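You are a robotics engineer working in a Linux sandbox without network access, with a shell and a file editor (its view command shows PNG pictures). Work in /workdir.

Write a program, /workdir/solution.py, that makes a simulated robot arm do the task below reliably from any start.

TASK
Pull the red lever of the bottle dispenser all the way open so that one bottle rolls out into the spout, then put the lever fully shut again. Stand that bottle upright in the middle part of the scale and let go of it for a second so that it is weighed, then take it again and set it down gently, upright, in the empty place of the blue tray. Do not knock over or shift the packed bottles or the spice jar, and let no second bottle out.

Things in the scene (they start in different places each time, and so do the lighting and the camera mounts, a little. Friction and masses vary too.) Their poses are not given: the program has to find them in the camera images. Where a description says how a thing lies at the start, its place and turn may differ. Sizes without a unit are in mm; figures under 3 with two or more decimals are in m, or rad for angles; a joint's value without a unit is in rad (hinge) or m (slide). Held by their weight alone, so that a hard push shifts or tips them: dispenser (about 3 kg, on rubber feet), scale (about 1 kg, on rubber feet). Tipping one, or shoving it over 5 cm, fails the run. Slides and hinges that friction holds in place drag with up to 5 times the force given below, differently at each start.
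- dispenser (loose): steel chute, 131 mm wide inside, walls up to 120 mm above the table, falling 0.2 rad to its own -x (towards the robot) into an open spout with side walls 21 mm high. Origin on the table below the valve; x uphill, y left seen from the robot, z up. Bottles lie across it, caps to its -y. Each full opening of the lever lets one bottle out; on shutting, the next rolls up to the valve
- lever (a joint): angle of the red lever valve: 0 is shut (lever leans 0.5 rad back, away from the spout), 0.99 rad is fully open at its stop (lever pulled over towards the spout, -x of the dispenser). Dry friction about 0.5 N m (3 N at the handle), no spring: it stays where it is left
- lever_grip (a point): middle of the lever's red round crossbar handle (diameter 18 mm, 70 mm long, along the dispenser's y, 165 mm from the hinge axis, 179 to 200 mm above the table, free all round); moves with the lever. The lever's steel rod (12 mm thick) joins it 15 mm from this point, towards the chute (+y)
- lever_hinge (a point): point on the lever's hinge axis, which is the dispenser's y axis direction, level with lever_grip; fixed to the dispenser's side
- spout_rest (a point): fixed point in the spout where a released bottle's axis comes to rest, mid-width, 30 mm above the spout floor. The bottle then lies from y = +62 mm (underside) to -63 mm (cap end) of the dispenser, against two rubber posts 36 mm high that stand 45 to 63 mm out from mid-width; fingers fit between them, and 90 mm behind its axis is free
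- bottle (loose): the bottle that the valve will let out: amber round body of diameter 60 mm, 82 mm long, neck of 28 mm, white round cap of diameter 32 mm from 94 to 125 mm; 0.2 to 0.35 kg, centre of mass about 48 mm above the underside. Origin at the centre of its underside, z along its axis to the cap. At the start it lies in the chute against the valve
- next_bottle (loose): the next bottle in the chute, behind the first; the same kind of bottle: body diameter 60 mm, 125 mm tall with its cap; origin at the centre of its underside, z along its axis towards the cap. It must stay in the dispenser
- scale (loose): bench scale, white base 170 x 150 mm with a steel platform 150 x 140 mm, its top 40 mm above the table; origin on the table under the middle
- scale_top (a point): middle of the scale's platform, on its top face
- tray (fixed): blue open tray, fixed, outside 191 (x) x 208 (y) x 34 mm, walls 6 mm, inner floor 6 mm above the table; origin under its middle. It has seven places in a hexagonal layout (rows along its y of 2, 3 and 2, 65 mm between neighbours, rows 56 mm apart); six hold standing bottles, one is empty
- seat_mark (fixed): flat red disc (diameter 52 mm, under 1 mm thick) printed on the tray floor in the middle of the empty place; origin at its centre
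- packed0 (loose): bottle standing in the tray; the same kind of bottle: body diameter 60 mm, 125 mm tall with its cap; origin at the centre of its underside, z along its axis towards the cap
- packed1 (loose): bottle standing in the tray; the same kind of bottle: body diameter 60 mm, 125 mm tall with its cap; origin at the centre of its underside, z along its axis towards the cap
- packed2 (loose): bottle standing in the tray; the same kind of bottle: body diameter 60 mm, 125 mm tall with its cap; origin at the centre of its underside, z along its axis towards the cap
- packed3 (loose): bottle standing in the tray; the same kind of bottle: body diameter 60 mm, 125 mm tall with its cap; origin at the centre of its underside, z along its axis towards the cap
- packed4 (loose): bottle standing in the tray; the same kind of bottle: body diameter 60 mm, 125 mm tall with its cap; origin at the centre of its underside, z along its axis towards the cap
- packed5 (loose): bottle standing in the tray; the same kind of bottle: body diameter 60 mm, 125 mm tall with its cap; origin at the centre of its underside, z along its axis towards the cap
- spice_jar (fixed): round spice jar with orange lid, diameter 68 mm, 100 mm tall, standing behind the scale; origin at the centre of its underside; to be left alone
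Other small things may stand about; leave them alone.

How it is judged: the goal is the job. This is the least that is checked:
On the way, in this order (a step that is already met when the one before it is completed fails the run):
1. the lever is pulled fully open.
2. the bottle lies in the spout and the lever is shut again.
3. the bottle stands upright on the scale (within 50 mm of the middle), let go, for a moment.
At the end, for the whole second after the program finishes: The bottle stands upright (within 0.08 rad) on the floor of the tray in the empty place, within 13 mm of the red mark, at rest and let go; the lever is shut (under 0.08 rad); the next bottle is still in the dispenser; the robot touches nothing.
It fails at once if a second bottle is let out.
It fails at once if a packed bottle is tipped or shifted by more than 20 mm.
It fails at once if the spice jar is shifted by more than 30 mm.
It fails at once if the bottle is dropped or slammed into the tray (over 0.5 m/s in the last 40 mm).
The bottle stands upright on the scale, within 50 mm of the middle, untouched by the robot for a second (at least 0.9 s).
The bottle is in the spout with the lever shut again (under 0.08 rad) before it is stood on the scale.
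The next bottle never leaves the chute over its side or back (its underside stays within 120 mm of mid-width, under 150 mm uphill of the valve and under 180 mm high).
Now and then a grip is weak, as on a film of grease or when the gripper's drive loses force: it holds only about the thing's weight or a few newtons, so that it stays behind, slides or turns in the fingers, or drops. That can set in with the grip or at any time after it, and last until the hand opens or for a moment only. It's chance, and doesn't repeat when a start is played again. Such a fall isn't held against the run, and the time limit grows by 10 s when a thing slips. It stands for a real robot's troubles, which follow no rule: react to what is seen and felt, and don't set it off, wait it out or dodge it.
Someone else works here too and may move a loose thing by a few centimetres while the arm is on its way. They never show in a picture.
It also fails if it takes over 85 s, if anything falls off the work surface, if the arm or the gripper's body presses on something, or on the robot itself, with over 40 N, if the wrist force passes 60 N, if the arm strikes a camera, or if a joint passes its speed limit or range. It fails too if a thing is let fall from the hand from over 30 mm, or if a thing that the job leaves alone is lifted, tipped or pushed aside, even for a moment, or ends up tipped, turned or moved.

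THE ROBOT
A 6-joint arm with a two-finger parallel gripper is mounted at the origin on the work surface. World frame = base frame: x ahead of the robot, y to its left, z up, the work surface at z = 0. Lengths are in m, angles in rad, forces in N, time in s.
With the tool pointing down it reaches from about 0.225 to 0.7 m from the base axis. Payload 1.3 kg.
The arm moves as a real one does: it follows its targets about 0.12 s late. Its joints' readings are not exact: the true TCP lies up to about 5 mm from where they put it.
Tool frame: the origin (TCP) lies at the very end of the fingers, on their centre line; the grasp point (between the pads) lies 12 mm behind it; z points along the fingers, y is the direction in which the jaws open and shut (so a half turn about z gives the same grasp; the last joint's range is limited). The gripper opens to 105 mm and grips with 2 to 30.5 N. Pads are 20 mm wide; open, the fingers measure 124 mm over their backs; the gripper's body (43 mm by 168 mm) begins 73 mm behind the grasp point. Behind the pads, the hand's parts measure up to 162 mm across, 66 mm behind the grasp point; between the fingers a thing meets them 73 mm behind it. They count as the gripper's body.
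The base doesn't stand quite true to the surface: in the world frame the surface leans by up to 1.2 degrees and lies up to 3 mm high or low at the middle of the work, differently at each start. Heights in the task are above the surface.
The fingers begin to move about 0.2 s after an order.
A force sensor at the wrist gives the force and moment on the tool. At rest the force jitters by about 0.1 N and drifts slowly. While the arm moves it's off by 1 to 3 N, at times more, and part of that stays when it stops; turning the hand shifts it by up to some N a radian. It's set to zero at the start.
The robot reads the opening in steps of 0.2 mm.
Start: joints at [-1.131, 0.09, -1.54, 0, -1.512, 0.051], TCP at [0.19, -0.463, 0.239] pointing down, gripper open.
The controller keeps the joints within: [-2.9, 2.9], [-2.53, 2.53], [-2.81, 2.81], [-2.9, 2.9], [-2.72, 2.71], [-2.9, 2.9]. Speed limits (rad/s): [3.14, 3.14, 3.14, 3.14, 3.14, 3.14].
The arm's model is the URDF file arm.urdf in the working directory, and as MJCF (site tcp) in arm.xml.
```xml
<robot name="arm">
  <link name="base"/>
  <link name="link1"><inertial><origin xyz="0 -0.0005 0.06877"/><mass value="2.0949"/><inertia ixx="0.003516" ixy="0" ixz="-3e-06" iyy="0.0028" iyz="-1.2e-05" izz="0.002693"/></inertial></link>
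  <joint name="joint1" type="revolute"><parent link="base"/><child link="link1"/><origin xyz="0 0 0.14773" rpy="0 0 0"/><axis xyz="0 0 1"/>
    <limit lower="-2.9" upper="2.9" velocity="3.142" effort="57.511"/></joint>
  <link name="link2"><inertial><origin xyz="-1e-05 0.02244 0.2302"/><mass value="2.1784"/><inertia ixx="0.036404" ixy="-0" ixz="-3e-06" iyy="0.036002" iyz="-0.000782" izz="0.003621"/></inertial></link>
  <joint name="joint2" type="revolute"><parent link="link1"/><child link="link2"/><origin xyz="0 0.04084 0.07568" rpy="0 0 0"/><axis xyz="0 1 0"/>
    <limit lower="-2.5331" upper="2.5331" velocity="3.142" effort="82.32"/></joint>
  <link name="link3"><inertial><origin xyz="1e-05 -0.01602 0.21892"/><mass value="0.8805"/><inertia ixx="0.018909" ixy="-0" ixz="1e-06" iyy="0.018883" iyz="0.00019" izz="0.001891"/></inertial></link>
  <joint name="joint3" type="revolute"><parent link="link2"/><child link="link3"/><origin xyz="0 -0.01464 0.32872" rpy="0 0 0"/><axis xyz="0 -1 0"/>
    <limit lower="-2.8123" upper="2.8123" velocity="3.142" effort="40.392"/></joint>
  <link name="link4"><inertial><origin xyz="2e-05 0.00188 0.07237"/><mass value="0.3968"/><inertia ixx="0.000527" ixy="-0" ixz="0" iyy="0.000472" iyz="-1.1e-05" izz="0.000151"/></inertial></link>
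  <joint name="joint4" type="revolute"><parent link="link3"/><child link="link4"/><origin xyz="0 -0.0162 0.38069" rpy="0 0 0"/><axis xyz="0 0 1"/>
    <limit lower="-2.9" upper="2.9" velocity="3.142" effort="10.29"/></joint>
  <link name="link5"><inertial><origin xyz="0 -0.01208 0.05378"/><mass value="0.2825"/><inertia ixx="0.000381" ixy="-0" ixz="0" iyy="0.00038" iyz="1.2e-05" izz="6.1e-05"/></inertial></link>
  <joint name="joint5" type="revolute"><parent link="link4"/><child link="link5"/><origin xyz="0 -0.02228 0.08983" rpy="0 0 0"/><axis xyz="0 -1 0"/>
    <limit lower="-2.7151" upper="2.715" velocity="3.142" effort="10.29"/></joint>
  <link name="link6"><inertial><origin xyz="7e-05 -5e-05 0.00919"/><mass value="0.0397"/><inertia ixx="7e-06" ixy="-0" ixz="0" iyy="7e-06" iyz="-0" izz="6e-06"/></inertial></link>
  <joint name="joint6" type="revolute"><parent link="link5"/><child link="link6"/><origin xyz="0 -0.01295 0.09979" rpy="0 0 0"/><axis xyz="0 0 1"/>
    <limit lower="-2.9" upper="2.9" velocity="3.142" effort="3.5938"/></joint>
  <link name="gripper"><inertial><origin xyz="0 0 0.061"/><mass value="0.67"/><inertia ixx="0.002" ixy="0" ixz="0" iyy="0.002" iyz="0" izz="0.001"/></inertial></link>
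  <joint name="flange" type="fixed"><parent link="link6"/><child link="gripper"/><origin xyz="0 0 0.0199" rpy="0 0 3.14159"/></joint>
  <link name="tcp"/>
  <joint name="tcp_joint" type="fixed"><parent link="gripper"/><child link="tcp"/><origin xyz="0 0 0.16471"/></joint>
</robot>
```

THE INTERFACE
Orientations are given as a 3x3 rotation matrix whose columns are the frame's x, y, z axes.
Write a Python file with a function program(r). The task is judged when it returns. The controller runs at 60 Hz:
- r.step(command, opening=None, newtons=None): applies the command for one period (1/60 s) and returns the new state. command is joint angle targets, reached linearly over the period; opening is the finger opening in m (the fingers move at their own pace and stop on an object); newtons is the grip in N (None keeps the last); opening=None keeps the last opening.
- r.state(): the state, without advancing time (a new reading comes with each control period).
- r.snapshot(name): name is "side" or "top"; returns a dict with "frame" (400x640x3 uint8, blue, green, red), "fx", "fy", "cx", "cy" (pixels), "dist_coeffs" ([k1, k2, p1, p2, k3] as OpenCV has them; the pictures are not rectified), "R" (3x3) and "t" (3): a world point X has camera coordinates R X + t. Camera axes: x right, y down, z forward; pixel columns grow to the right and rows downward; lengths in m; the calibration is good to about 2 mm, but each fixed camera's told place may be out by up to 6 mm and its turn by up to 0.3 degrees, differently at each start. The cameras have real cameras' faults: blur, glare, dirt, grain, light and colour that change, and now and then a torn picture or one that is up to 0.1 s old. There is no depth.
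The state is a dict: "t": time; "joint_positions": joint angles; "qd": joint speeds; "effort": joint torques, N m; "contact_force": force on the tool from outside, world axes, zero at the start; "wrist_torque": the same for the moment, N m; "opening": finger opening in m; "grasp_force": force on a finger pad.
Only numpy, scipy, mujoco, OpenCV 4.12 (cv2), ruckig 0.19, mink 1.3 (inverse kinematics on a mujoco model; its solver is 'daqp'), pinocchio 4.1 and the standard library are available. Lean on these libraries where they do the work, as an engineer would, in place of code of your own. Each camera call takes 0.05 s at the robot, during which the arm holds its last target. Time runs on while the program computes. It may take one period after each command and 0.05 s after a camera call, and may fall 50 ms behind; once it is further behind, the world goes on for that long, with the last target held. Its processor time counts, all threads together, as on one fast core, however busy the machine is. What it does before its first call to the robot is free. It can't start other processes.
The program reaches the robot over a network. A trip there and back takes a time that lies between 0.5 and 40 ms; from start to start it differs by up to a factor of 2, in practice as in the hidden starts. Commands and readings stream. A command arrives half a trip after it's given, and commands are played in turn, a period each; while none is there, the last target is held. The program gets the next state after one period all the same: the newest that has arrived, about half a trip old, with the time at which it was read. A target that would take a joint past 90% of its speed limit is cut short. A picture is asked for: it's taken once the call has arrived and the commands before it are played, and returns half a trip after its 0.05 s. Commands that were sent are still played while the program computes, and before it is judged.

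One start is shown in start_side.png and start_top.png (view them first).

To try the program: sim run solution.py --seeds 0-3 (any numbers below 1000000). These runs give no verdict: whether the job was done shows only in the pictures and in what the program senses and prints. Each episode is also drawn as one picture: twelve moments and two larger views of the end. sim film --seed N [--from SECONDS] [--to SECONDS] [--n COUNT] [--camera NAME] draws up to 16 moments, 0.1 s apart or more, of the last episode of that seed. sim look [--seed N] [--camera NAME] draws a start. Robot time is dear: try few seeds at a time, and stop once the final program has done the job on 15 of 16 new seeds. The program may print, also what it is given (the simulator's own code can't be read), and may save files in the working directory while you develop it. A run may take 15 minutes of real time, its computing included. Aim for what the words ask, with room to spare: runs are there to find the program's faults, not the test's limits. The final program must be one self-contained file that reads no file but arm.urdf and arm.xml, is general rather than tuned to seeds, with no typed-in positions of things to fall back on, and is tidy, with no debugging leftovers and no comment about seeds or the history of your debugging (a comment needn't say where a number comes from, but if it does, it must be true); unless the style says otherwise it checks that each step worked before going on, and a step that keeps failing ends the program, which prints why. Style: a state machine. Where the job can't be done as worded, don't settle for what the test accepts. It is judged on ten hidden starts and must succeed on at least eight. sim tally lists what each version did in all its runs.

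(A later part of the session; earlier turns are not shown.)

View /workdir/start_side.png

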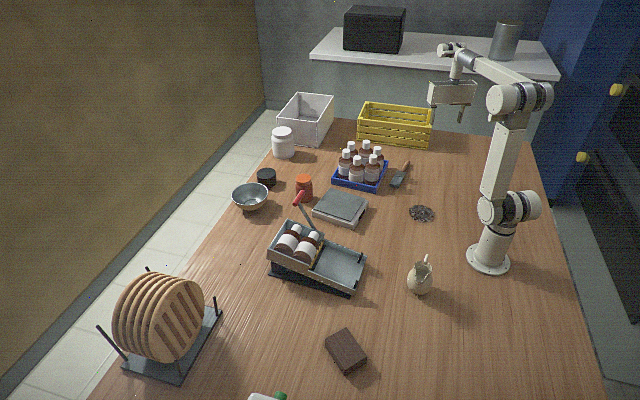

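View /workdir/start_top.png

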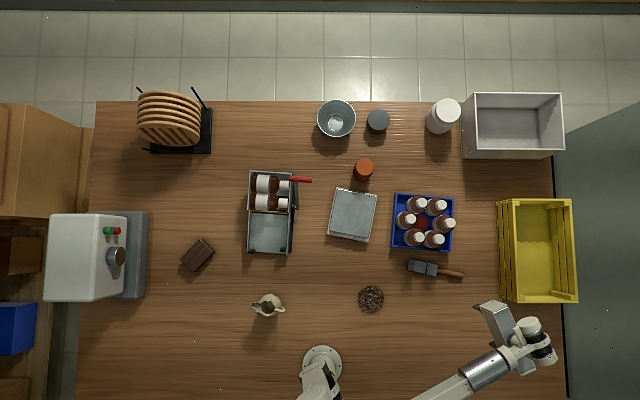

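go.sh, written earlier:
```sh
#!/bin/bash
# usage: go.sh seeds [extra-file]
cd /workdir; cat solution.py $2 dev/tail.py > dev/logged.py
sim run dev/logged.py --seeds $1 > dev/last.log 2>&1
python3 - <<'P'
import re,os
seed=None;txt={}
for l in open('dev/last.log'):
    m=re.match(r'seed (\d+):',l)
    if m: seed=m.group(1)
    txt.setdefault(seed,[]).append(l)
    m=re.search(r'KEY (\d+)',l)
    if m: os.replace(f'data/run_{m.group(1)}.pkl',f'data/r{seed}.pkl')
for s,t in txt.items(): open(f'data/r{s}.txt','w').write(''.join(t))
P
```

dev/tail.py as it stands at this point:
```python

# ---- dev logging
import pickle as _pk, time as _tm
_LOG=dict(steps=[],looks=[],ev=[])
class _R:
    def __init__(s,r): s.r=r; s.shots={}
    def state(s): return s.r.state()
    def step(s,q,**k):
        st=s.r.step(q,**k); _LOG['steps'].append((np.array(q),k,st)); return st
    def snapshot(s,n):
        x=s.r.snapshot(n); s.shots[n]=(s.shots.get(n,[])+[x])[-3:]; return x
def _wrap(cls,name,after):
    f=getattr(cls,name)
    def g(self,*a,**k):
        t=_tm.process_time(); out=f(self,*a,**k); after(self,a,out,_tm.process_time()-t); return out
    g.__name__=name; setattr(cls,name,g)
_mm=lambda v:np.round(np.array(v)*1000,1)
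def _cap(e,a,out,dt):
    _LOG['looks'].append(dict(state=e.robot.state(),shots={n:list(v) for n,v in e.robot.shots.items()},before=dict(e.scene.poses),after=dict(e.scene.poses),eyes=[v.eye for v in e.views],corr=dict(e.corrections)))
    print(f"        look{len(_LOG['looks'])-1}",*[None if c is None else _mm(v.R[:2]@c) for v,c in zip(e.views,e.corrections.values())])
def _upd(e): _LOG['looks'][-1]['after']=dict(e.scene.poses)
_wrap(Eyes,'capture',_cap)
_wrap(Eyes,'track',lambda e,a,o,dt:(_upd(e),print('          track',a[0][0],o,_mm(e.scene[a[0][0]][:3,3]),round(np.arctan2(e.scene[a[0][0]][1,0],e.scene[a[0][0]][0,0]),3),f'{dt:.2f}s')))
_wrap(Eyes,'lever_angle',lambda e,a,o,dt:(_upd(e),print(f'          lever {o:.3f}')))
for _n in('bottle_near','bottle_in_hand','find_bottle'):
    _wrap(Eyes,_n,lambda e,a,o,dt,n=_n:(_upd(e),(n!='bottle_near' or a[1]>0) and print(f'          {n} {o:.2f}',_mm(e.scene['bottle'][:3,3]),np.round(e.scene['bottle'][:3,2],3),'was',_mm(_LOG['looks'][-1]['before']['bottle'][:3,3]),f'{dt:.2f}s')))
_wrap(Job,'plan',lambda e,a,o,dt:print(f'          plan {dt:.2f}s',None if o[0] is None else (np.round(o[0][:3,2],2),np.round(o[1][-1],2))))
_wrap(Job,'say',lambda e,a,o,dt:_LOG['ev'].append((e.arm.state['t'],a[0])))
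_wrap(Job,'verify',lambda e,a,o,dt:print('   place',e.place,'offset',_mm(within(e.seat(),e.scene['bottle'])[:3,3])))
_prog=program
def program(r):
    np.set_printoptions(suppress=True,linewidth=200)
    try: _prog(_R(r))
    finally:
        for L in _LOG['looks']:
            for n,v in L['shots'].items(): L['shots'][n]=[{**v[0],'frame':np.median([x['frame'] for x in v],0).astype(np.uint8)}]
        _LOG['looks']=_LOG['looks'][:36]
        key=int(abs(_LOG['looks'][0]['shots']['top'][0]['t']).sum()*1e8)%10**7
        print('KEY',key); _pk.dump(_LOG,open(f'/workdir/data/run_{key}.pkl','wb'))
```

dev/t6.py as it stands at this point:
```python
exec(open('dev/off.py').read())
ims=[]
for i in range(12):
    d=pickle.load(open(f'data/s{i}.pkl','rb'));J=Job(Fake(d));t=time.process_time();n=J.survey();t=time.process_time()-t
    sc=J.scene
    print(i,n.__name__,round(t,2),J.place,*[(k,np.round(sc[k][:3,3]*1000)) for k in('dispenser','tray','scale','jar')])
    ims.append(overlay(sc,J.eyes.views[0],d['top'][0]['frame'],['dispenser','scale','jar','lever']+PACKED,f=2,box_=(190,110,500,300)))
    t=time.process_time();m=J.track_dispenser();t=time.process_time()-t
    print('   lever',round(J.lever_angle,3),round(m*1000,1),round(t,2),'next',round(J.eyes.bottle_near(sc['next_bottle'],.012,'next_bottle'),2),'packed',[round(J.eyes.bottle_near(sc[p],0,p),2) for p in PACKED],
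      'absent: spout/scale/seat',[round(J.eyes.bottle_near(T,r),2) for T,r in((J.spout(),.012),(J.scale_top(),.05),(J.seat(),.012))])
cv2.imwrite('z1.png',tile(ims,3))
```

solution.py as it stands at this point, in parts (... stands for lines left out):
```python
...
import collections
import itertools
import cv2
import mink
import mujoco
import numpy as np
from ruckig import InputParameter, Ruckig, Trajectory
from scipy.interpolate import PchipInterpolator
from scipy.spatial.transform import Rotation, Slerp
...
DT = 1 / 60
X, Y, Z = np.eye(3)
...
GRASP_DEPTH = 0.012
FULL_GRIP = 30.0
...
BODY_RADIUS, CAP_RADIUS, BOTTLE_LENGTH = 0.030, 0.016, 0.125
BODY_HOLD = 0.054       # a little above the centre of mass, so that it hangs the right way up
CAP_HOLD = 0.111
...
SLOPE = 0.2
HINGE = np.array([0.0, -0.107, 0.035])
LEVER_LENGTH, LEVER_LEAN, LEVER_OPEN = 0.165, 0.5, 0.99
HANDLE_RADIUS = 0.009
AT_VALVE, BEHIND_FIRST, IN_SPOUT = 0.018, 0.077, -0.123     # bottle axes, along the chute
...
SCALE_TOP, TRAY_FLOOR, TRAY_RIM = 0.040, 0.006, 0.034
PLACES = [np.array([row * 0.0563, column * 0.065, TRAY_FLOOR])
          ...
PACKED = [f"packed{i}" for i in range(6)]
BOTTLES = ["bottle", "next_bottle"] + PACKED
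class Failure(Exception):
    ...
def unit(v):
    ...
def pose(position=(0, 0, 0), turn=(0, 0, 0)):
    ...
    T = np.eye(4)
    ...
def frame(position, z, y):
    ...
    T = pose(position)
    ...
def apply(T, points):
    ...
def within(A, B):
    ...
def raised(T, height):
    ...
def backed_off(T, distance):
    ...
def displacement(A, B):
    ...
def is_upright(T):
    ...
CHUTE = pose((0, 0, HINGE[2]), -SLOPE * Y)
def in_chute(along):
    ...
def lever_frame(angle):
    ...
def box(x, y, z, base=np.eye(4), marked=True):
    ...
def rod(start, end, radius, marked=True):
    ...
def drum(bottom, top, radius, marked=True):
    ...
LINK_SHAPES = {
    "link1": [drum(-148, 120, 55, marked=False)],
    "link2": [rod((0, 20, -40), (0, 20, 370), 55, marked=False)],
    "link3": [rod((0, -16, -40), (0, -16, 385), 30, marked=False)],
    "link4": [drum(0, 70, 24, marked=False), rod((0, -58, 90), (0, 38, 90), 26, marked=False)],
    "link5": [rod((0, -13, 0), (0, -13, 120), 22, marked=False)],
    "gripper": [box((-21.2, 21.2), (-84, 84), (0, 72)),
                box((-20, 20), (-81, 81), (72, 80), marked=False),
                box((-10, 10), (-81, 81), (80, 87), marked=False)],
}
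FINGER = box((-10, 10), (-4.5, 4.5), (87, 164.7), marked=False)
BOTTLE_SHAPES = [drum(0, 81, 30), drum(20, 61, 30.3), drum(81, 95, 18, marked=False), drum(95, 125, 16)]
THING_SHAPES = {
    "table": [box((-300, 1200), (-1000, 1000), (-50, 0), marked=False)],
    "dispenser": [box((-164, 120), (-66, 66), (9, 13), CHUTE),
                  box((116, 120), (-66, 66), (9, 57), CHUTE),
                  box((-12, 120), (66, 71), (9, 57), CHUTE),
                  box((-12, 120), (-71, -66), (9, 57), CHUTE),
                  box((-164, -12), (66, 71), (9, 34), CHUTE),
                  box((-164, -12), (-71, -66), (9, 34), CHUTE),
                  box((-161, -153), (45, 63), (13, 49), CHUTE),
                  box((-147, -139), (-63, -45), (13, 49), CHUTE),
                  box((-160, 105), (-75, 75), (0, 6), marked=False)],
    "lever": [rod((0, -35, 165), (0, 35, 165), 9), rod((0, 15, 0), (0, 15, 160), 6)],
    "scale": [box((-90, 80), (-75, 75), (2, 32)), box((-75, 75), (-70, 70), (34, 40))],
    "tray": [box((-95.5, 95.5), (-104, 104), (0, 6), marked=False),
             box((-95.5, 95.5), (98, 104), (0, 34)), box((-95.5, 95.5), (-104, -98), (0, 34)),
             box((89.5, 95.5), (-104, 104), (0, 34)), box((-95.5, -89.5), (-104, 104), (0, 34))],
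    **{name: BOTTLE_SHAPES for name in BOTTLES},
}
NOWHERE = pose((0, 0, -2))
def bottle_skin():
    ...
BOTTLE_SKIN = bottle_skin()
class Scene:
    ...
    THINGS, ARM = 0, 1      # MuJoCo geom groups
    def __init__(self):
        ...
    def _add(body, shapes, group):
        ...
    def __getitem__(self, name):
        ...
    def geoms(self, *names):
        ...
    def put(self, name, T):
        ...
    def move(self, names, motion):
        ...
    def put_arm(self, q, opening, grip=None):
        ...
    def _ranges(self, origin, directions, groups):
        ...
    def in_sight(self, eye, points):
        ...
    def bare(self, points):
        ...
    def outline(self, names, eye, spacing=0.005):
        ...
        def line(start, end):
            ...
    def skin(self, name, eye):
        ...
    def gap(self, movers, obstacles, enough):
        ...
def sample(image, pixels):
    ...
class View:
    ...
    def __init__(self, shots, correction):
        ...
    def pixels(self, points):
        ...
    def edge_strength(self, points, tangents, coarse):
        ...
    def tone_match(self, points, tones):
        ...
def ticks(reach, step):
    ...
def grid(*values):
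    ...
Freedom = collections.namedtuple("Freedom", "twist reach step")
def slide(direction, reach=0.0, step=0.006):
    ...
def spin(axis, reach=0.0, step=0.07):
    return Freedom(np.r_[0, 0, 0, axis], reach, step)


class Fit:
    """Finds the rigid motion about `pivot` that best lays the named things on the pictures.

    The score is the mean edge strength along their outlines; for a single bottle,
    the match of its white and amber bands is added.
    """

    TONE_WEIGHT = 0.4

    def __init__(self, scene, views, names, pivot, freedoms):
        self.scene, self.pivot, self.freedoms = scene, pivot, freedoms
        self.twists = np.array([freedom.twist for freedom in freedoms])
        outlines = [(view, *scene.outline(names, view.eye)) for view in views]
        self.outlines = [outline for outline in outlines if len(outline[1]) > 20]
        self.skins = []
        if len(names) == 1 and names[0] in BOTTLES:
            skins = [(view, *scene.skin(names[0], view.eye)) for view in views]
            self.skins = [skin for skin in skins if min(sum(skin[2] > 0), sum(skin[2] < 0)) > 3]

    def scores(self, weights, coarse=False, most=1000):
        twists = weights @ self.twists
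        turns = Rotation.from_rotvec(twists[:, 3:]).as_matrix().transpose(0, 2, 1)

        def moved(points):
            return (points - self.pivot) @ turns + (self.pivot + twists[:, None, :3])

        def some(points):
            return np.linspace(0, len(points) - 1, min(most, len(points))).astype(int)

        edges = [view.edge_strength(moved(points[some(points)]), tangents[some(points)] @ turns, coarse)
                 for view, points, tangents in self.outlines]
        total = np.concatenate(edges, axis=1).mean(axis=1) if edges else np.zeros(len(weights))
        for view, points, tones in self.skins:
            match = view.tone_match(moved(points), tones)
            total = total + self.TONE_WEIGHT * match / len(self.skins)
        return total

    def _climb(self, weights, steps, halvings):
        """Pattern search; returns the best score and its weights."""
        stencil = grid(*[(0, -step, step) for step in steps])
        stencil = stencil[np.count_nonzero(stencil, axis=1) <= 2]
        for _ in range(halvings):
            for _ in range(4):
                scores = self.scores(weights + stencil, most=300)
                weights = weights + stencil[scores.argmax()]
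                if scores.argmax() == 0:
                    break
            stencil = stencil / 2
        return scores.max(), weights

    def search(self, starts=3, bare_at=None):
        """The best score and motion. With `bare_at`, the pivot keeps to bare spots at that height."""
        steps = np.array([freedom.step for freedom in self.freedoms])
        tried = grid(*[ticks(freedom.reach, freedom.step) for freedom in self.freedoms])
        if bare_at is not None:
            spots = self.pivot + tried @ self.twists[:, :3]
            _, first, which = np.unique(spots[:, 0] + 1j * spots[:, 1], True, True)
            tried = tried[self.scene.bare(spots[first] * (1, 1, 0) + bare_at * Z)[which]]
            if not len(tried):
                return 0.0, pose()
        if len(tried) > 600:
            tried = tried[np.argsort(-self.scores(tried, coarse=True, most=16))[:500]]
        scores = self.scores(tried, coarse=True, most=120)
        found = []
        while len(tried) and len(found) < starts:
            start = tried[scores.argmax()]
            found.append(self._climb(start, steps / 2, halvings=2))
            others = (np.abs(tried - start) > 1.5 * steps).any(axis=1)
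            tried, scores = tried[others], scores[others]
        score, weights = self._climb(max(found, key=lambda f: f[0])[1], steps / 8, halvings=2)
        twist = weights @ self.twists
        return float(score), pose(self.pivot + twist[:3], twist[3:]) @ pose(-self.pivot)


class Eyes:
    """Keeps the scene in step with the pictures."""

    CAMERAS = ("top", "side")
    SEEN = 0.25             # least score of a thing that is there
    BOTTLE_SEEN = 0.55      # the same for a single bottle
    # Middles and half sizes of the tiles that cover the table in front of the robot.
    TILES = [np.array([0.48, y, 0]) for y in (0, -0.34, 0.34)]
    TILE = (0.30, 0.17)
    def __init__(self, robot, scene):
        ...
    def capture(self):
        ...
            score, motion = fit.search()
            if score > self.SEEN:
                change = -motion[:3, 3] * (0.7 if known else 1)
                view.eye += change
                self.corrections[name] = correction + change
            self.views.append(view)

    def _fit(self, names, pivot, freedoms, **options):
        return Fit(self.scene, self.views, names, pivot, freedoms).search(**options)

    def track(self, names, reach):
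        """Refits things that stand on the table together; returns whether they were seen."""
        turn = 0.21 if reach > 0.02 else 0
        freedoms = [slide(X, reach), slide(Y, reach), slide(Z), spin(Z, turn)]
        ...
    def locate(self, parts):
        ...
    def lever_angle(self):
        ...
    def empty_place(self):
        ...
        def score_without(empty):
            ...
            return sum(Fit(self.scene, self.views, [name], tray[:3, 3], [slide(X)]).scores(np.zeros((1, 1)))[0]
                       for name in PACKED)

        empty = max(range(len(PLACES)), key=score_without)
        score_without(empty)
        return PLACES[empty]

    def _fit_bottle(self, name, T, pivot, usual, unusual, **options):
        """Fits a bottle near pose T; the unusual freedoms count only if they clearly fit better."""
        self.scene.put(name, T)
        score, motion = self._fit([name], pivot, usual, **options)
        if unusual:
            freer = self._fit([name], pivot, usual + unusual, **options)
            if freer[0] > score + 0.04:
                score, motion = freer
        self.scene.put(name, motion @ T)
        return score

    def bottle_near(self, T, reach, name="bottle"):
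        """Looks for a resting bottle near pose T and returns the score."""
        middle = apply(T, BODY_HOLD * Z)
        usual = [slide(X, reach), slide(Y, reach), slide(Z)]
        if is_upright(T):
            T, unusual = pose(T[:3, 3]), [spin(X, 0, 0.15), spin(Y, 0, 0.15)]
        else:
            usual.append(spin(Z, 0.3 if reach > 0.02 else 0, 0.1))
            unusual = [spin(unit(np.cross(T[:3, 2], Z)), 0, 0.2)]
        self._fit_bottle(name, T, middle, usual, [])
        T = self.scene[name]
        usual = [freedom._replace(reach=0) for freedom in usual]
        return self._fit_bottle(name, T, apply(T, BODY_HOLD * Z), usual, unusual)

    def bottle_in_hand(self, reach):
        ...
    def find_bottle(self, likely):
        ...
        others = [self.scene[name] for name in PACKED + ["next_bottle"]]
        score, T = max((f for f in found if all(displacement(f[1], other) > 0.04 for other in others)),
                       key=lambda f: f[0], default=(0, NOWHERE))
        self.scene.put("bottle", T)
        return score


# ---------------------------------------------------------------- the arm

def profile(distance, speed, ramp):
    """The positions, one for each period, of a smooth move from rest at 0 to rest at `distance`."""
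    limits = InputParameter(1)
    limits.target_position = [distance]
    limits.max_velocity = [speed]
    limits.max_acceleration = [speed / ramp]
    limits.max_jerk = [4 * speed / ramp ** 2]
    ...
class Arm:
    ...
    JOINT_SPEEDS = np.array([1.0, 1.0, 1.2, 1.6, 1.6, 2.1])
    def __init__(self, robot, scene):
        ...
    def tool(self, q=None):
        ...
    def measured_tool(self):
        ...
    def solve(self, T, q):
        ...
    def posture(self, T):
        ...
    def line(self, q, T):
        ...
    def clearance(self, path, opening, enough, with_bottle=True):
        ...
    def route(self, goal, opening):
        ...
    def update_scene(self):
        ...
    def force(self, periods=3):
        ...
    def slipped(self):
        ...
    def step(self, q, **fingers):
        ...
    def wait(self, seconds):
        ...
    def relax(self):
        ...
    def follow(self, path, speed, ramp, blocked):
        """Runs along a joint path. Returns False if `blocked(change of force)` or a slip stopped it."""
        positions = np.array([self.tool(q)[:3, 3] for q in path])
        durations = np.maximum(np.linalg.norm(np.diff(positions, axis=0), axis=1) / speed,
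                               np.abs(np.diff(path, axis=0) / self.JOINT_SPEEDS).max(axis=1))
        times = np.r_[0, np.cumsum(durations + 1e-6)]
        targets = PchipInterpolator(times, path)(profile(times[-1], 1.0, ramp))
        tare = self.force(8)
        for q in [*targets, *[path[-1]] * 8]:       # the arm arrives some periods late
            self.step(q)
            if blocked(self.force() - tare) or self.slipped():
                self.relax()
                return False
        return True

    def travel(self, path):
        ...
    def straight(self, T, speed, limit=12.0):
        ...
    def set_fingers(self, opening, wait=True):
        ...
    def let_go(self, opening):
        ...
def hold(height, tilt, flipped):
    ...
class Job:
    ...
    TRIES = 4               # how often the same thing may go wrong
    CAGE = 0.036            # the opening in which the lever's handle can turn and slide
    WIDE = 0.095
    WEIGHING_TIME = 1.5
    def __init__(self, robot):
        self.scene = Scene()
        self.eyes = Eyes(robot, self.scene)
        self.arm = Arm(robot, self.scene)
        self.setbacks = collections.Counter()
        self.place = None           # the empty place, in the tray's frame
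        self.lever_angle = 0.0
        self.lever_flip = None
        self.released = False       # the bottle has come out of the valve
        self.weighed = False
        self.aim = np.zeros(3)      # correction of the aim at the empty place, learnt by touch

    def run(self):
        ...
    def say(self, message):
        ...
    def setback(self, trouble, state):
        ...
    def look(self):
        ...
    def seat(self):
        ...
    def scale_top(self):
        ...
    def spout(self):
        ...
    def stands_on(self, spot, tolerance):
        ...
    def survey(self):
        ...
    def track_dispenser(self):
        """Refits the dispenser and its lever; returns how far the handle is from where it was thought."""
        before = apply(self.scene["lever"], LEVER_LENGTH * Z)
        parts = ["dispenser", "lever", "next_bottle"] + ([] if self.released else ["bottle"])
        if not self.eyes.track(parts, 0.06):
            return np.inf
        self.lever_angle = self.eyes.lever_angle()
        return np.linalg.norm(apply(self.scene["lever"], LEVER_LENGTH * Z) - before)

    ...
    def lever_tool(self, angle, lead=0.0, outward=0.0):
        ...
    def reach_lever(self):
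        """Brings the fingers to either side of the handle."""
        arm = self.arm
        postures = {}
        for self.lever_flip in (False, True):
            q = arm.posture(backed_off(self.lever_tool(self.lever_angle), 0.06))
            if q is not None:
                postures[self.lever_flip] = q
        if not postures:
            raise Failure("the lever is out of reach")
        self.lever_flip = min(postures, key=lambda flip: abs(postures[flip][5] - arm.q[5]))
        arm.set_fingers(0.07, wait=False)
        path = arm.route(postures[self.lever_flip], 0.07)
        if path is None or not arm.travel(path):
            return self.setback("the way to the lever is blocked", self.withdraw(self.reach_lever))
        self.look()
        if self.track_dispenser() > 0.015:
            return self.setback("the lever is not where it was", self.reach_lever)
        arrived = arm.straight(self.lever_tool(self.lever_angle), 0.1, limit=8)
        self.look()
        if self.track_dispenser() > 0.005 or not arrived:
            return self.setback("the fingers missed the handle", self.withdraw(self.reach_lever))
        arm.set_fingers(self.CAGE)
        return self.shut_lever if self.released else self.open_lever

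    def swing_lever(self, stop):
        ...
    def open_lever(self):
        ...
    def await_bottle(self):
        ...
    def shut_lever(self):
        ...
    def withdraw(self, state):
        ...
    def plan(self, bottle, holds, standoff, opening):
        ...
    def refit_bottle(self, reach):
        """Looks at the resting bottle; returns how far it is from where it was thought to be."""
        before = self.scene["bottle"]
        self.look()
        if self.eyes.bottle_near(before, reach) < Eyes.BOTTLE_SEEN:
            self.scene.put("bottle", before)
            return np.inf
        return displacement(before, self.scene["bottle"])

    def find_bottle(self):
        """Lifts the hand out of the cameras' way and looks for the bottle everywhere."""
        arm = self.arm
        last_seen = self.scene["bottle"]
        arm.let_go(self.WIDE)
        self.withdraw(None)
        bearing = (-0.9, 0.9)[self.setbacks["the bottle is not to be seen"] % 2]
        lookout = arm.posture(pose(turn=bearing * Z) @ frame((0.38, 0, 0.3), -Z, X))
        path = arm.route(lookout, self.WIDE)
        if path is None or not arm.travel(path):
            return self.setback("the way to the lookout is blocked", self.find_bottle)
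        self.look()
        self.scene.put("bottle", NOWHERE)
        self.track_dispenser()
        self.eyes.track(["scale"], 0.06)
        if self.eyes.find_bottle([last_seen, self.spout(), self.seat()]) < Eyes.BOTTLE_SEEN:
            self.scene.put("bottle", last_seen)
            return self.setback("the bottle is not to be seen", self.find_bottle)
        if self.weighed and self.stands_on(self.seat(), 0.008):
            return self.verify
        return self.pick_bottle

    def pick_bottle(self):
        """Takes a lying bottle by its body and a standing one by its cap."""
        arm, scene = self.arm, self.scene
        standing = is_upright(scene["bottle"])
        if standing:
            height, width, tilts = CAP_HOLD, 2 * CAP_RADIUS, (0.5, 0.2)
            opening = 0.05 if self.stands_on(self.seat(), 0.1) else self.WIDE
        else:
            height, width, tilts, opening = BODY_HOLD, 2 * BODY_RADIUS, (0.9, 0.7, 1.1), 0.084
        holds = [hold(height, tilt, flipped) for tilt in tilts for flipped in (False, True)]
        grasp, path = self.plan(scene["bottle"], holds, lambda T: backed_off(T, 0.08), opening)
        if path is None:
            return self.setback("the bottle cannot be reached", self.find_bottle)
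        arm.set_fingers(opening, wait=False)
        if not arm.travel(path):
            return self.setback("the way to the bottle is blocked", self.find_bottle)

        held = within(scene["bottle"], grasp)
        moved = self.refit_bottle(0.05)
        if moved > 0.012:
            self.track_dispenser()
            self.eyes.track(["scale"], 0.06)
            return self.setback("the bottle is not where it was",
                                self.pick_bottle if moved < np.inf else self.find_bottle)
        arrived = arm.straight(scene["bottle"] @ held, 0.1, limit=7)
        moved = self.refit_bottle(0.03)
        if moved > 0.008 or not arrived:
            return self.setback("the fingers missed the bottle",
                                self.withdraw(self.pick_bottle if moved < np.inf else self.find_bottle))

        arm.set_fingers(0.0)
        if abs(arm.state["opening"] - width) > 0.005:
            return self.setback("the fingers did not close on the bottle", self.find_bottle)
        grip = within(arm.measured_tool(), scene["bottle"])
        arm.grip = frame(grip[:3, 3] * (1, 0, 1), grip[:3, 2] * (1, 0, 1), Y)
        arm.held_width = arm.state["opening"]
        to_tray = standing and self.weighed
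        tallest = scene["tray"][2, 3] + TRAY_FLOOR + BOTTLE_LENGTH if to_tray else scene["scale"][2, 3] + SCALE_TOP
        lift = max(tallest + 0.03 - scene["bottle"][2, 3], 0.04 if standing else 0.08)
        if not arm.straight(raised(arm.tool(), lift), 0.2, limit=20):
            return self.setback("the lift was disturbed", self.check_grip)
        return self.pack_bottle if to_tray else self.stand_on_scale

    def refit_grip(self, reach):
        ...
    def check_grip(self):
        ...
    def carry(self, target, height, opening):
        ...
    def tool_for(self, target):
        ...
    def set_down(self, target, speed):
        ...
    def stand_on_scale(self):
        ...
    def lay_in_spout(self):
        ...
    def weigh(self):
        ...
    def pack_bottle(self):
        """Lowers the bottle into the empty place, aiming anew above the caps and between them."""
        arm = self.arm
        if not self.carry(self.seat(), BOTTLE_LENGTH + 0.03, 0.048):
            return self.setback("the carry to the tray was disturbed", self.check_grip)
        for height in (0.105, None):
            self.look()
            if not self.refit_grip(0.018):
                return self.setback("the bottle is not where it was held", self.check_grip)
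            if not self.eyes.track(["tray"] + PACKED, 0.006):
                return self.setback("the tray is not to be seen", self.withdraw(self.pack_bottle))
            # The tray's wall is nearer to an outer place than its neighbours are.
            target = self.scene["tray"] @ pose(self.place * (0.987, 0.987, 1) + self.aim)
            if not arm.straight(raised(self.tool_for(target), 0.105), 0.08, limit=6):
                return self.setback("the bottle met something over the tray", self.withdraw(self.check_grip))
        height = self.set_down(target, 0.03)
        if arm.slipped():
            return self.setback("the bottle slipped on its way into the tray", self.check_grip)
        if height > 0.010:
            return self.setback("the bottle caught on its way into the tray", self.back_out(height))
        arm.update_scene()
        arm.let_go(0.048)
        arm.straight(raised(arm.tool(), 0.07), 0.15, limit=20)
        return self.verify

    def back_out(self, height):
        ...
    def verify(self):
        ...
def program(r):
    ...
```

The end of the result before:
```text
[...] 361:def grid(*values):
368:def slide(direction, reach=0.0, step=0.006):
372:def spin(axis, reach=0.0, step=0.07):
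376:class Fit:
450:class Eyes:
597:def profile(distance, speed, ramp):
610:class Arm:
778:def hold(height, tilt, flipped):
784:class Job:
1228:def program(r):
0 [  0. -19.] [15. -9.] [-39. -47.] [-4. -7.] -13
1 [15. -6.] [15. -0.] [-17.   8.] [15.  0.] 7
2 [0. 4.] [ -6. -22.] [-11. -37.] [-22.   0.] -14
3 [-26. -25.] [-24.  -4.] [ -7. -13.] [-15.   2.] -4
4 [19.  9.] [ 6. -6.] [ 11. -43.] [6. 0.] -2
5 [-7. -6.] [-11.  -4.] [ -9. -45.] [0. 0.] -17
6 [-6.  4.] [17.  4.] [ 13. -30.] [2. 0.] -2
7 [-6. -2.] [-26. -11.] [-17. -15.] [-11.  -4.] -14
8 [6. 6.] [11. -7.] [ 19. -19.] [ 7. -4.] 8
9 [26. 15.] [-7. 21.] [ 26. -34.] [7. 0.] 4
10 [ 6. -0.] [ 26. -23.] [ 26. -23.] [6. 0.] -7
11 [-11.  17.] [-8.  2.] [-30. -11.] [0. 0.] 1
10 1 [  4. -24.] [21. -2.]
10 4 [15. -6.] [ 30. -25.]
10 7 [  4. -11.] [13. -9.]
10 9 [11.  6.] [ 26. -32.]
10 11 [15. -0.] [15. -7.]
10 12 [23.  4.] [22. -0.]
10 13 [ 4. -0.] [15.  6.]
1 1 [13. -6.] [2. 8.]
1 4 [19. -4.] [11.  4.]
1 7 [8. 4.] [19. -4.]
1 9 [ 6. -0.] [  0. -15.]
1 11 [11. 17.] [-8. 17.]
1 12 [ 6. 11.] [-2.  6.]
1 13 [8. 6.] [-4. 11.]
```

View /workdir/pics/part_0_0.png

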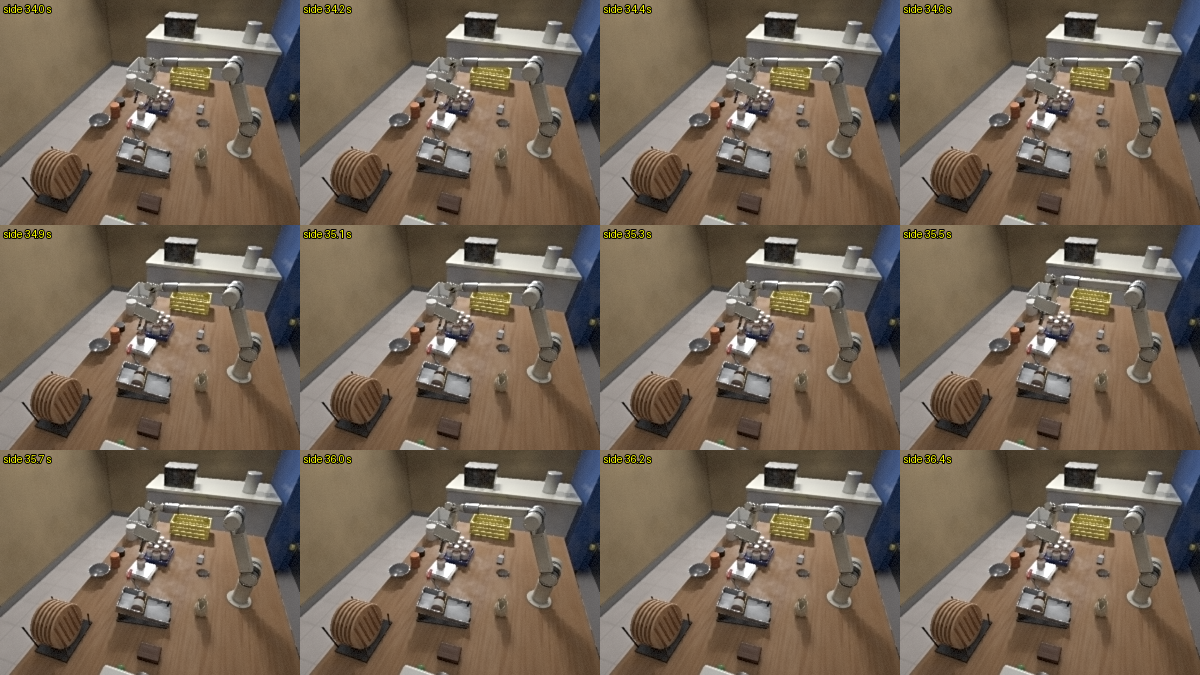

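```bash
cd /workdir; python3 - <<'E'
s=open('solution.py').read()
def rep(a,b,n=1):
    global s
    assert s.count(a)>=1,a
    s=s.replace(a,b)
def between(a,b,new):
    global s
    i=s.index(a);j=s.index(b,i);s=s[:i]+new+s[j:]
rep('''            if blocked(self.force() - tare) or self.slipped():
                self.relax()
                return False
''','''            if blocked(self.force() - tare):
                self.relax()
                return False
            if self.slipped():
                return False
''')
rep('''        """Pattern search; returns the best score and its weights."""
''','''        """Pattern search, to one step beyond each reach; returns the best score and its weights."""
        limits = np.array([freedom.reach + freedom.step for freedom in self.freedoms])
''')
rep('''                scores = self.scores(weights + stencil, most=300)
                weights = weights + stencil[scores.argmax()]
''','''                tried = np.clip(weights + stencil, -limits, limits)
                scores = self.scores(tried, most=300)
                weights = tried[scores.argmax()]
''')
between('    def bottle_near(','\n\n# ---------------------------------------------------------------- the arm','''    def bottle_near(self, T, reach):
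        """Looks for the bottle at rest near pose T and returns the score."""
        if is_upright(T):
            T, turn, tilts = pose(T[:3, 3]), [], [X, Y]
        else:
            turn, tilts = [spin(Z, 0.3 if reach > 0.02 else 0, 0.1)], [unit(np.cross(T[:3, 2], Z))]
        usual = [slide(X, reach), slide(Y, reach), slide(Z)] + turn
        self._fit_bottle(T, apply(T, BODY_HOLD * Z), usual, [])
        T = self.scene["bottle"]
        usual = [freedom._replace(reach=0) for freedom in usual]
        return self._fit_bottle(T, apply(T, BODY_HOLD * Z), usual, [spin(axis, 0.2, 0.2) for axis in tilts])

    def bottle_in_hand(self, reach):
        """Refits the held bottle, which can slide between the pads and turn about the jaws' axis."""
        tool = self.scene["gripper"]
        pads = apply(tool, -GRASP_DEPTH * Z)
        for reach, turn in ((reach, 1.5), (0, 0)):
            usual = [slide(tool[:3, 0], reach), slide(tool[:3, 2], reach)]
            score = self._fit_bottle(self.scene["bottle"], pads, usual, [spin(tool[:3, 1], turn, 0.1)])
        return score

    def _bottles_on(self, middle, size):
        """The likeliest poses of a bottle that stands or lies on a level area."""
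        lying = [pose(middle + BODY_RADIUS * Z, heading * Z) @ pose(-BODY_HOLD * X, np.pi / 2 * Y)
                 for heading in np.arange(6) * np.pi / 3]
        found = []
        for T in [pose(middle)] + lying:
            self.scene.put("bottle", T)
            freedoms = [slide(X, size[0], 0.014), slide(Y, size[1], 0.014),
                        spin(Z, 0 if is_upright(T) else 0.42, 0.21)]
            fit = Fit(self.scene, self.views, ["bottle"], middle, freedoms)
            self.scene.put("bottle", NOWHERE)
            score, motion = fit.search(starts=2, bare_at=middle[2])
            found.append((score, motion @ T))
        return [T for _, T in sorted(found, key=lambda f: -f[0])[:3]]

    def find_bottle(self, likely, areas):
        """Tries the likely poses, then one area after the other; returns the best score."""
        others = [apply(self.scene[name], BODY_HOLD * Z) for name in BOTTLES[1:]]
        best = 0.0, NOWHERE
        for guesses in itertools.chain([likely], (self._bottles_on(*area) for area in areas)):
            for guess in guesses:
                score, T = self.bottle_near(guess, 0.012), self.scene["bottle"]
                if score > best[0] and np.linalg.norm(others - apply(T, BODY_HOLD * Z), axis=1).min() > 0.04:
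                    best = score, T
            if best[0] > self.BOTTLE_CERTAIN:
                break
        self.scene.put("bottle", best[1])
        return best[0]
''')
between('    def _fit_bottle(','    def bottle_near(','''    def _fit_bottle(self, T, pivot, usual, unusual):
        """Fits the bottle near pose T; the unusual freedoms count only if they clearly fit better."""
        self.scene.put("bottle", T)
        score, motion = self._fit(["bottle"], pivot, usual)
        if unusual:
            freer = self._fit(["bottle"], pivot, usual + unusual)
            if freer[0] > score + 0.04:
                score, motion = freer
        self.scene.put("bottle", motion @ T)
        return score

''')
rep('''    def _fit(self, names, pivot, freedoms, **options):
        return Fit(self.scene, self.views, names, pivot, freedoms).search(**options)''','''    def _fit(self, names, pivot, freedoms):
        return Fit(self.scene, self.views, names, pivot, freedoms).search()''')
rep('''    BOTTLE_SEEN = 0.55      # the same for a single bottle
''','''    BOTTLE_SEEN = 0.55      # the same for the bottle where it is expected
    BOTTLE_CERTAIN = 0.72   # a score that ends the search for it
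''')
between('    def find_bottle(self):\n        """Lifts','    def pick_bottle(','''    def track_supports(self):
        self.track_dispenser()
        self.eyes.track(["scale"], 0.06)

    def find_bottle(self):
        """Opens the hand, backs off and looks whether the bottle is where it last stood or lay."""
        self.arm.let_go(min(self.arm.state["opening"] + 0.05, self.WIDE))
        self.withdraw(None)
        self.look()
        if self.eyes.find_bottle([self.last_rest, self.seat()], []) < Eyes.BOTTLE_CERTAIN:
            return self.search_bottle
        return self.verify if self.weighed and self.stands_on(self.seat(), 0.009) else self.pick_bottle

    def search_bottle(self):
        """Takes the hand out of the cameras' way and looks for the bottle everywhere."""
        arm, scene = self.arm, self.scene
        side = np.sign(arm.tool()[1, 3])
        lookout = arm.posture(pose(turn=side * Z) @ frame((0.36, 0, 0.32), -Z, X))
        if self.setbacks["the bottle is not to be seen"] % 2:
            lookout[0] -= 2 * side
        tiles = sorted(Eyes.TILES, key=lambda middle: abs(middle[1] - arm.tool()[1, 3]))
        scene.put("bottle", NOWHERE)
        path = arm.route(lookout, self.WIDE)
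        if path is None or not arm.travel(path):
            return self.setback("the way to the lookout is blocked", self.find_bottle)
        self.look()
        self.track_supports()
        areas = [(self.scale_top()[:3, 3], (0.08, 0.08)),
                 *[(apply(scene["table"], middle), Eyes.TILE) for middle in tiles],
                 (apply(scene["dispenser"] @ CHUTE, (-0.09, 0, 0.02)), (0.07, 0.07)),
                 (apply(scene["tray"], 0.115 * Z), (0.1, 0.1))]
        if self.eyes.find_bottle([self.spout(), self.seat()], areas) < Eyes.BOTTLE_SEEN + 0.05:
            return self.setback("the bottle is not to be seen", self.search_bottle)
        return self.verify if self.weighed and self.stands_on(self.seat(), 0.009) else self.pick_bottle

''')
rep('''            self.track_dispenser()
            self.eyes.track(["scale"], 0.06)
            return self.setback("the bottle is not where it was",
                                self.pick_bottle if moved < np.inf else self.find_bottle)''','''            self.track_supports()
            return self.setback("the bottle is not where it was",
                                self.pick_bottle if moved < np.inf else self.search_bottle)''')
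rep('''            return np.inf
        return displacement(before, self.scene["bottle"])''','''            return np.inf
        self.last_rest = self.scene["bottle"]
        return displacement(before, self.last_rest)''')
rep('''        self.weighed = False
''','''        self.weighed = False
        self.last_rest = NOWHERE    # where the bottle was last seen at rest
''')
rep('''        if not self.carry(self.seat(), BOTTLE_LENGTH + 0.03, 0.048):
''','''        arrived = self.carry(self.seat(), BOTTLE_LENGTH + 0.03, 0.048)
        if arrived is None:
            return self.setback("the bottle cannot be packed as it is held", self.stand_on_scale)
        if not arrived:
''')
rep('''return self.setback("the bottle cannot be reached", self.find_bottle)''','''return self.setback("the bottle cannot be reached", self.search_bottle)''')
open('solution.py','w').write(s)

t=open('dev/tail.py').read()
t=t.replace('''    try: _prog(_R(r))
''','''    try:
        _prog(_R(r))
        J=_JOB[0]; a=J.arm; a.grip=None
        p=a.route(a.posture(pose(turn=.6*Z)@frame((.36,0,.32),-Z,X)),.05)
        if p is not None: a.travel(p); J.look(); _LOG['place']=J.place
''').replace("_prog=program","""_JOB=[];_wrap(Job,'__init__',lambda e,a,o,dt:_JOB.append(e))
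_prog=program""").replace("(n!='bottle_near' or a[1]>0)","True")
t=t.replace('''        st=s.r.step(q,**k);''','''        k=_inject(k) if '_inject' in globals() else k
        st=s.r.step(q,**k);''')
open('dev/tail.py','w').write(t)
E
cat > dev/truth.py <<'E'
exec(open('dev/off.py').read())
def caps(seed):
    G=load(seed)
    if 'place' not in G: return None
    L=G['looks'][-1];sc,E=restore(L);v=E.views[0]
    im=L['shots']['top'][0]['frame'].astype(np.float32);w=im[...,0]
    tray=sc['tray'];out=[]
    g=grid(ticks(.026,.0005),ticks(.026,.0005))
    for p in PLACES:
        c=p[:2].copy()
        for it in range(5):
            P=apply(tray,np.c_[g+c,np.full(len(g),.131)]);val=sample(w,v.pixels(P)[None])[0];r=np.linalg.norm(g,axis=1)
            hi=np.median(val[r<.009]);lo=np.median(val[(r>.021)&(r<.025)])
            m=np.clip((val-lo)/(hi-lo)*4-2,0,1)*(r<.022);c=c+(m@g)/m.sum()
        out.append(c)
    out=np.array(out);nom=np.array(PLACES)[:,:2];k=int(np.argmin(np.linalg.norm(nom-G['place'][:2],axis=1)));o=[i for i in range(7) if i!=k]
    z=nom[:,0]+1j*nom[:,1];y=out[:,0]+1j*out[:,1]
    A=np.c_[z,np.ones(7)];co=np.linalg.lstsq(A[o],y[o],rcond=None)[0];res=(y-A@co)*1000
    return k,np.round(res[k],1),np.round(np.abs(res[o]),1)
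for s in sys.argv[1:]: print(s,caps(s))
E
dev/go.sh 4-7; grep -v "look\|track\|lever -\?0" dev/last.log; python3 dev/truth.py 4 5 6 7
```

```text
seed 4: ran (50.88 s, 2.63 s of it while the program computed)
  peaks (forces smoothed over 0.04 s; joint_speed as a share of its limit): {'wrist_N': 17.51, 'joint_speed': 0.67}
  printed:
      0.0 s  survey
      0.1 s  reach_lever
      7.0 s  open_lever
     10.2 s  DBG drag 6.7 end 10.7 to_go -0.026 angle 0.984 outward 1.0
     10.8 s  await_bottle
              bottle_near 0.85 [365.1 377.8  54.2] [ 0.073 -0.997  0.   ] was [365.5 377.   52. ] 0.10s
     10.8 s  shut_lever
     14.6 s  DBG drag 6.3 end 12.0 to_go -0.018 angle -0.007 outward 4.7
     16.6 s  pick_bottle
              plan 0.05s (array([ 0.01,  0.62, -0.78]), array([ 0.32, -0.11, -2.12,  0.76, -1.03,  1.42]))
              bottle_near 0.81 [365.4 376.3  58. ] [ 0.067 -0.998  0.   ] was [365.1 377.8  54.2] 0.14s
              bottle_near 0.76 [365.4 376.7  56.1] [ 0.061 -0.998  0.   ] was [365.4 376.3  58. ] 0.11s
     22.0 s  stand_on_scale
              plan 0.02s (array([ 0.04,  0.78, -0.62]), array([-0.23,  0.09, -1.96,  0.9 , -1.4 , -2.05]))
              bottle_in_hand 0.74 [433.  106.8  87. ] [-0.002  0.002  1.   ] was [432.9 105.5  87.1] 0.13s
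     27.0 s  DBG touched True height 1.5 force [-0.3 -0.7  5.1]
     28.5 s  weigh
              bottle_near 0.82 [437.3 106.7  44.1] [0. 0. 1.] was [435.4 107.4  46.3] 0.05s
     30.0 s  pick_bottle
              plan 0.01s (array([ 0.06,  0.48, -0.88]), array([-0.1 , -0.13, -1.85,  0.51, -1.43, -1.61]))
              bottle_near 0.78 [437.3 105.6  46.3] [0. 0. 1.] was [437.3 106.7  44.1] 0.05s
              bottle_near 0.75 [437.6 105.9  43.7] [0. 0. 1.] was [437.3 105.6  46.3] 0.07s
     35.0 s  pack_bottle
              plan 0.04s (array([ 0.31,  0.36, -0.88]), array([-0.61,  0.66, -0.81,  0.5 , -1.6 , -1.43]))
              bottle_in_hand 0.71 [ 625.4 -300.8  158.1] [-0.     0.001  1.   ] was [ 625.7 -300.5  160.5] 0.13s
              bottle_in_hand 0.65 [ 628.5 -299.3  114.7] [-0.  0.  1.] was [ 627.8 -300.   109.5] 0.08s
     43.9 s  DBG touched True height 2.8 force [-0.2  0.7  4. ]
     45.4 s  verify
              bottle_near 0.86 [ 628.3 -300.7    8.8] [0. 0. 1.] was [ 628.7 -299.2   10.7] 0.04s
     45.6 s  done: the bottle stands 1.3 mm from the mark, the lever is at -0.024 rad
       place [0.    0.    0.006] offset [ 0.9 -0.9  1.3]
    KEY 1668030
seed 5: ran (50.38 s, 2.67 s of it while the program computed)
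  peaks (forces smoothed over 0.04 s; joint_speed as a share of its limit): {'wrist_N': 16.09, 'joint_speed': 0.67}
  printed:
      0.0 s  survey
      0.1 s  reach_lever
      7.2 s  open_lever
     10.5 s  DBG drag 6.0 end 10.4 to_go -0.041 angle 0.997 outward 0.6
     11.2 s  await_bottle
              bottle_near 0.89 [423.4 395.4  53.1] [-0.112 -0.994  0.   ] was [425.6 396.2  52.3] 0.09s
     11.2 s  shut_lever
     14.9 s  DBG drag 5.7 end 10.9 to_go -0.016 angle -0.005 outward 4.6
     17.0 s  pick_bottle
              plan 0.06s (array([ 0.22,  0.6 , -0.77]), array([ 0.41, -0.16, -2.18,  0.74, -0.75, -1.58]))
              bottle_near 0.81 [424.5 394.3  54.6] [-0.118 -0.993  0.   ] was [423.4 395.4  53.1] 0.11s
              bottle_near 0.82 [423.7 395.7  57.2] [-0.131 -0.991  0.   ] was [424.5 394.3  54.6] 0.10s
     22.4 s  stand_on_scale
              plan 0.02s (array([ 0.39,  0.68, -0.62]), array([-0.47,  0.35, -1.66,  0.96, -1.27,  1.24]))
              bottle_in_hand 0.89 [569.  -64.3  82.7] [-0.002  0.002  1.   ] was [568.4 -65.4  81.7] 0.12s
     27.3 s  DBG touched True height -0.5 force [-1.1 -0.3  5.1]
     28.8 s  weigh
              bottle_near 0.89 [570.7 -67.7  36.5] [0. 0. 1.] was [568.8 -64.4  39.5] 0.04s
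     30.3 s  pick_bottle
              plan 0.02s (array([ 0.18,  0.44, -0.88]), array([-0.38,  0.28, -1.44,  0.5 , -1.44,  1.52]))
              bottle_near 0.83 [569.9 -67.7  35.7] [0. 0. 1.] was [570.7 -67.7  36.5] 0.07s
              bottle_near 0.82 [569.6 -68.9  35.4] [0. 0. 1.] was [569.9 -67.7  35.7] 0.07s
     35.4 s  pack_bottle
              plan 0.02s (array([ 0.34,  0.33, -0.88]), array([-0.59,  0.41, -1.17,  0.49, -1.47,  1.75]))
              bottle_in_hand 0.79 [ 580.2 -262.   156.9] [0. 0. 1.] was [ 579.  -263.1  155.2] 0.09s
              bottle_in_hand 0.76 [ 580.3 -266.1  102.8] [-0.  0.  1.] was [ 579.8 -266.5  101.6] 0.12s
     43.6 s  DBG touched True height 0.2 force [-0.6  0.4  5.6]
     45.1 s  verify
              bottle_near 0.81 [ 581.8 -266.7   -3.9] [0. 0. 1.] was [ 580.7 -263.7    0.2] 0.05s
     45.3 s  done: the bottle stands 2.2 mm from the mark, the lever is at -0.004 rad
       place [-0.0563  0.0325  0.006 ] offset [ 2.1 -0.7 -2.4]
    KEY 9233063
seed 6: ran (51.55 s, 3.12 s of it while the program computed)
  peaks (forces smoothed over 0.04 s; joint_speed as a share of its limit): {'wrist_N': 16.68, 'joint_speed': 0.67}
  printed:
      0.0 s  survey
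      0.1 s  reach_lever
      7.3 s  open_lever
     10.6 s  DBG drag 6.5 end 11.0 to_go -0.038 angle 0.997 outward 1.1
     11.2 s  await_bottle
              bottle_near 0.86 [385.4 297.1  50.1] [ 0.187 -0.982  0.   ] was [385.9 298.8  52.3] 0.07s
     11.2 s  shut_lever
     15.1 s  DBG drag 6.3 end 11.7 to_go -0.023 angle -0.003 outward 2.3
     17.1 s  pick_bottle
              plan 0.05s (array([ 0.04,  0.64, -0.77]), array([ 0.09, -0.09, -2.12,  0.77, -1.13,  1.05]))
              bottle_near 0.85 [385.8 297.   53.1] [ 0.193 -0.981  0.   ] was [385.4 297.1  50.1] 0.13s
              bottle_near 0.82 [385.1 297.4  55. ] [ 0.193 -0.981  0.   ] was [385.8 297.   53.1] 0.09s
     22.7 s  stand_on_scale
              plan 0.03s (array([ 0.21,  0.75, -0.62]), array([-0.36, -0.02, -2.07,  0.93, -1.34, -2.  ]))
              bottle_in_hand 0.88 [427.3  52.5  84.6] [-0.004  0.002  1.   ] was [427.3  52.6  87.8] 0.10s
     27.5 s  DBG touched True height 0.4 force [-0.6 -0.5  5.9]
     29.0 s  weigh
              bottle_near 0.87 [426.3  51.4  44.9] [0. 0. 1.] was [426.3  50.7  44.1] 0.05s
     30.5 s  pick_bottle
              plan 0.01s (array([ 0.12,  0.46, -0.88]), array([-0.23, -0.2 , -1.91,  0.5 , -1.44, -1.61]))
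              bottle_near 0.87 [427.1  51.8  44.1] [0. 0. 1.] was [426.3  51.4  44.9] 0.05s
              bottle_near 0.80 [427.4  51.4  44.9] [0. 0. 1.] was [427.1  51.8  44.1] 0.05s
     35.6 s  pack_bottle
              plan 0.03s (array([ 0.35,  0.33, -0.88]), array([-0.65,  0.57, -0.94,  0.49, -1.54, -1.39]))
              bottle_in_hand 0.62 [ 600.7 -317.4  161. ] [-0.     0.001  1.   ] was [ 600.3 -317.7  161.9] 0.13s
              bottle_in_hand 0.73 [ 597.3 -320.4  111.3] [-0.001  0.001  1.   ] was [ 598.1 -319.6  112.4] 0.12s
     44.5 s  DBG touched True height -1.4 force [-0.3  0.9  4.5]
     46.0 s  verify
              bottle_near 0.78 [ 598.6 -320.5    2. ] [0. 0. 1.] was [ 598.2 -318.6    3.9] 0.06s
     46.1 s  done: the bottle stands 0.7 mm from the mark, the lever is at -0.003 rad
       place [0.0563 0.0325 0.006 ] offset [ 0.6  0.4 -3.2]
    KEY 4337389
seed 7: ran (51.26 s, 2.7 s of it while the program computed)
  peaks (forces smoothed over 0.04 s; joint_speed as a share of its limit): {'wrist_N': 18.86, 'joint_speed': 0.67}
  printed:
      0.0 s  survey
      0.1 s  reach_lever
      7.2 s  open_lever
     10.5 s  DBG drag 5.6 end 10.0 to_go -0.031 angle 0.981 outward -1.4
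     11.1 s  await_bottle
              bottle_near 0.86 [380.6 390.5  53.8] [-0.018 -1.     0.   ] was [380.9 392.7  55.3] 0.08s
     11.1 s  shut_lever
     14.9 s  DBG drag 6.4 end 13.0 to_go -0.013 angle -0.003 outward 5.4
     17.1 s  pick_bottle
              plan 0.07s (array([ 0.17,  0.62, -0.77]), array([ 0.4 , -0.23, -2.23,  0.76, -0.82, -1.67]))
              bottle_near 0.85 [382.4 389.7  55.7] [-0.024 -1.     0.   ] was [380.6 390.5  53.8] 0.12s
              bottle_near 0.83 [381.6 389.7  55.3] [-0.024 -1.     0.   ] was [382.4 389.7  55.7] 0.09s
     22.6 s  stand_on_scale
              plan 0.02s (array([ 0.19,  0.76, -0.62]), array([-0.2 ,  0.35, -1.66,  0.96, -1.28,  1.24]))
              bottle_in_hand 0.82 [563.6  91.1  84.6] [-0.003  0.002  1.   ] was [563.7  91.8  85. ] 0.09s
     27.4 s  DBG touched True height -1.4 force [-0.4 -0.7  5.1]
     28.9 s  weigh
              bottle_near 0.88 [567.9  91.6  42.3] [0. 0. 1.] was [566.4  91.2  42.7] 0.05s
     30.4 s  pick_bottle
              plan 0.02s (array([ 0.06,  0.48, -0.88]), array([-0.1 ,  0.27, -1.44,  0.5 , -1.44,  1.53]))
              bottle_near 0.84 [568.3  90.9  43.1] [0. 0. 1.] was [567.9  91.6  42.3] 0.08s
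              bottle_near 0.80 [567.1  91.6  42.7] [0. 0. 1.] was [568.3  90.9  43.1] 0.06s
     35.6 s  pack_bottle
              plan 0.05s (array([ 0.28,  0.39, -0.88]), array([-0.48,  0.68, -0.8 ,  0.49, -1.58,  1.75]))
              bottle_in_hand 0.68 [ 667.9 -224.3  155.9] [-0.  0.  1.] was [ 667.5 -224.9  157.2] 0.07s
              bottle_in_hand 0.66 [ 668.2 -226.8  109.1] [-0.  0.  1.] was [ 668.  -227.2  107.5] 0.07s
     44.3 s  DBG touched True height 0.7 force [-1.  -0.2  4.7]
     45.8 s  verify
              bottle_near 0.81 [ 670.2 -230.3    3.7] [0. 0. 1.] was [ 667.9 -228.     3.7] 0.06s
     45.9 s  done: the bottle stands 2.8 mm from the mark, the lever is at -0.013 rad
       place [0.    0.    0.006] offset [ 1.2 -2.5  0.4]
    KEY 8252385
seed 4 drawn, picture: /workdir/pics/film_22_4.png
seed 5 drawn, picture: /workdir/pics/film_22_5.png
seed 6 drawn, picture: /workdir/pics/film_22_6.png
seed 7 drawn, picture: /workdir/pics/film_22_7.png
4 run
4 (3, np.complex128(1.9-1.4j), array([0.5, 0.3, 0.2, 0.1, 0.3, 0.2]))
5 (1, np.complex128(1.5+1j), array([0.7, 0.3, 1.3, 0.1, 0.3, 0.4]))
6 (6, np.complex128(-0.3+1j), array([0.7, 0.3, 0.4, 0.4, 0.1, 0.1]))
7 (3, np.complex128(0.5-1.6j), array([0.1, 0.2, 0.2, 0.1, 0.1, 0.3]))
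```

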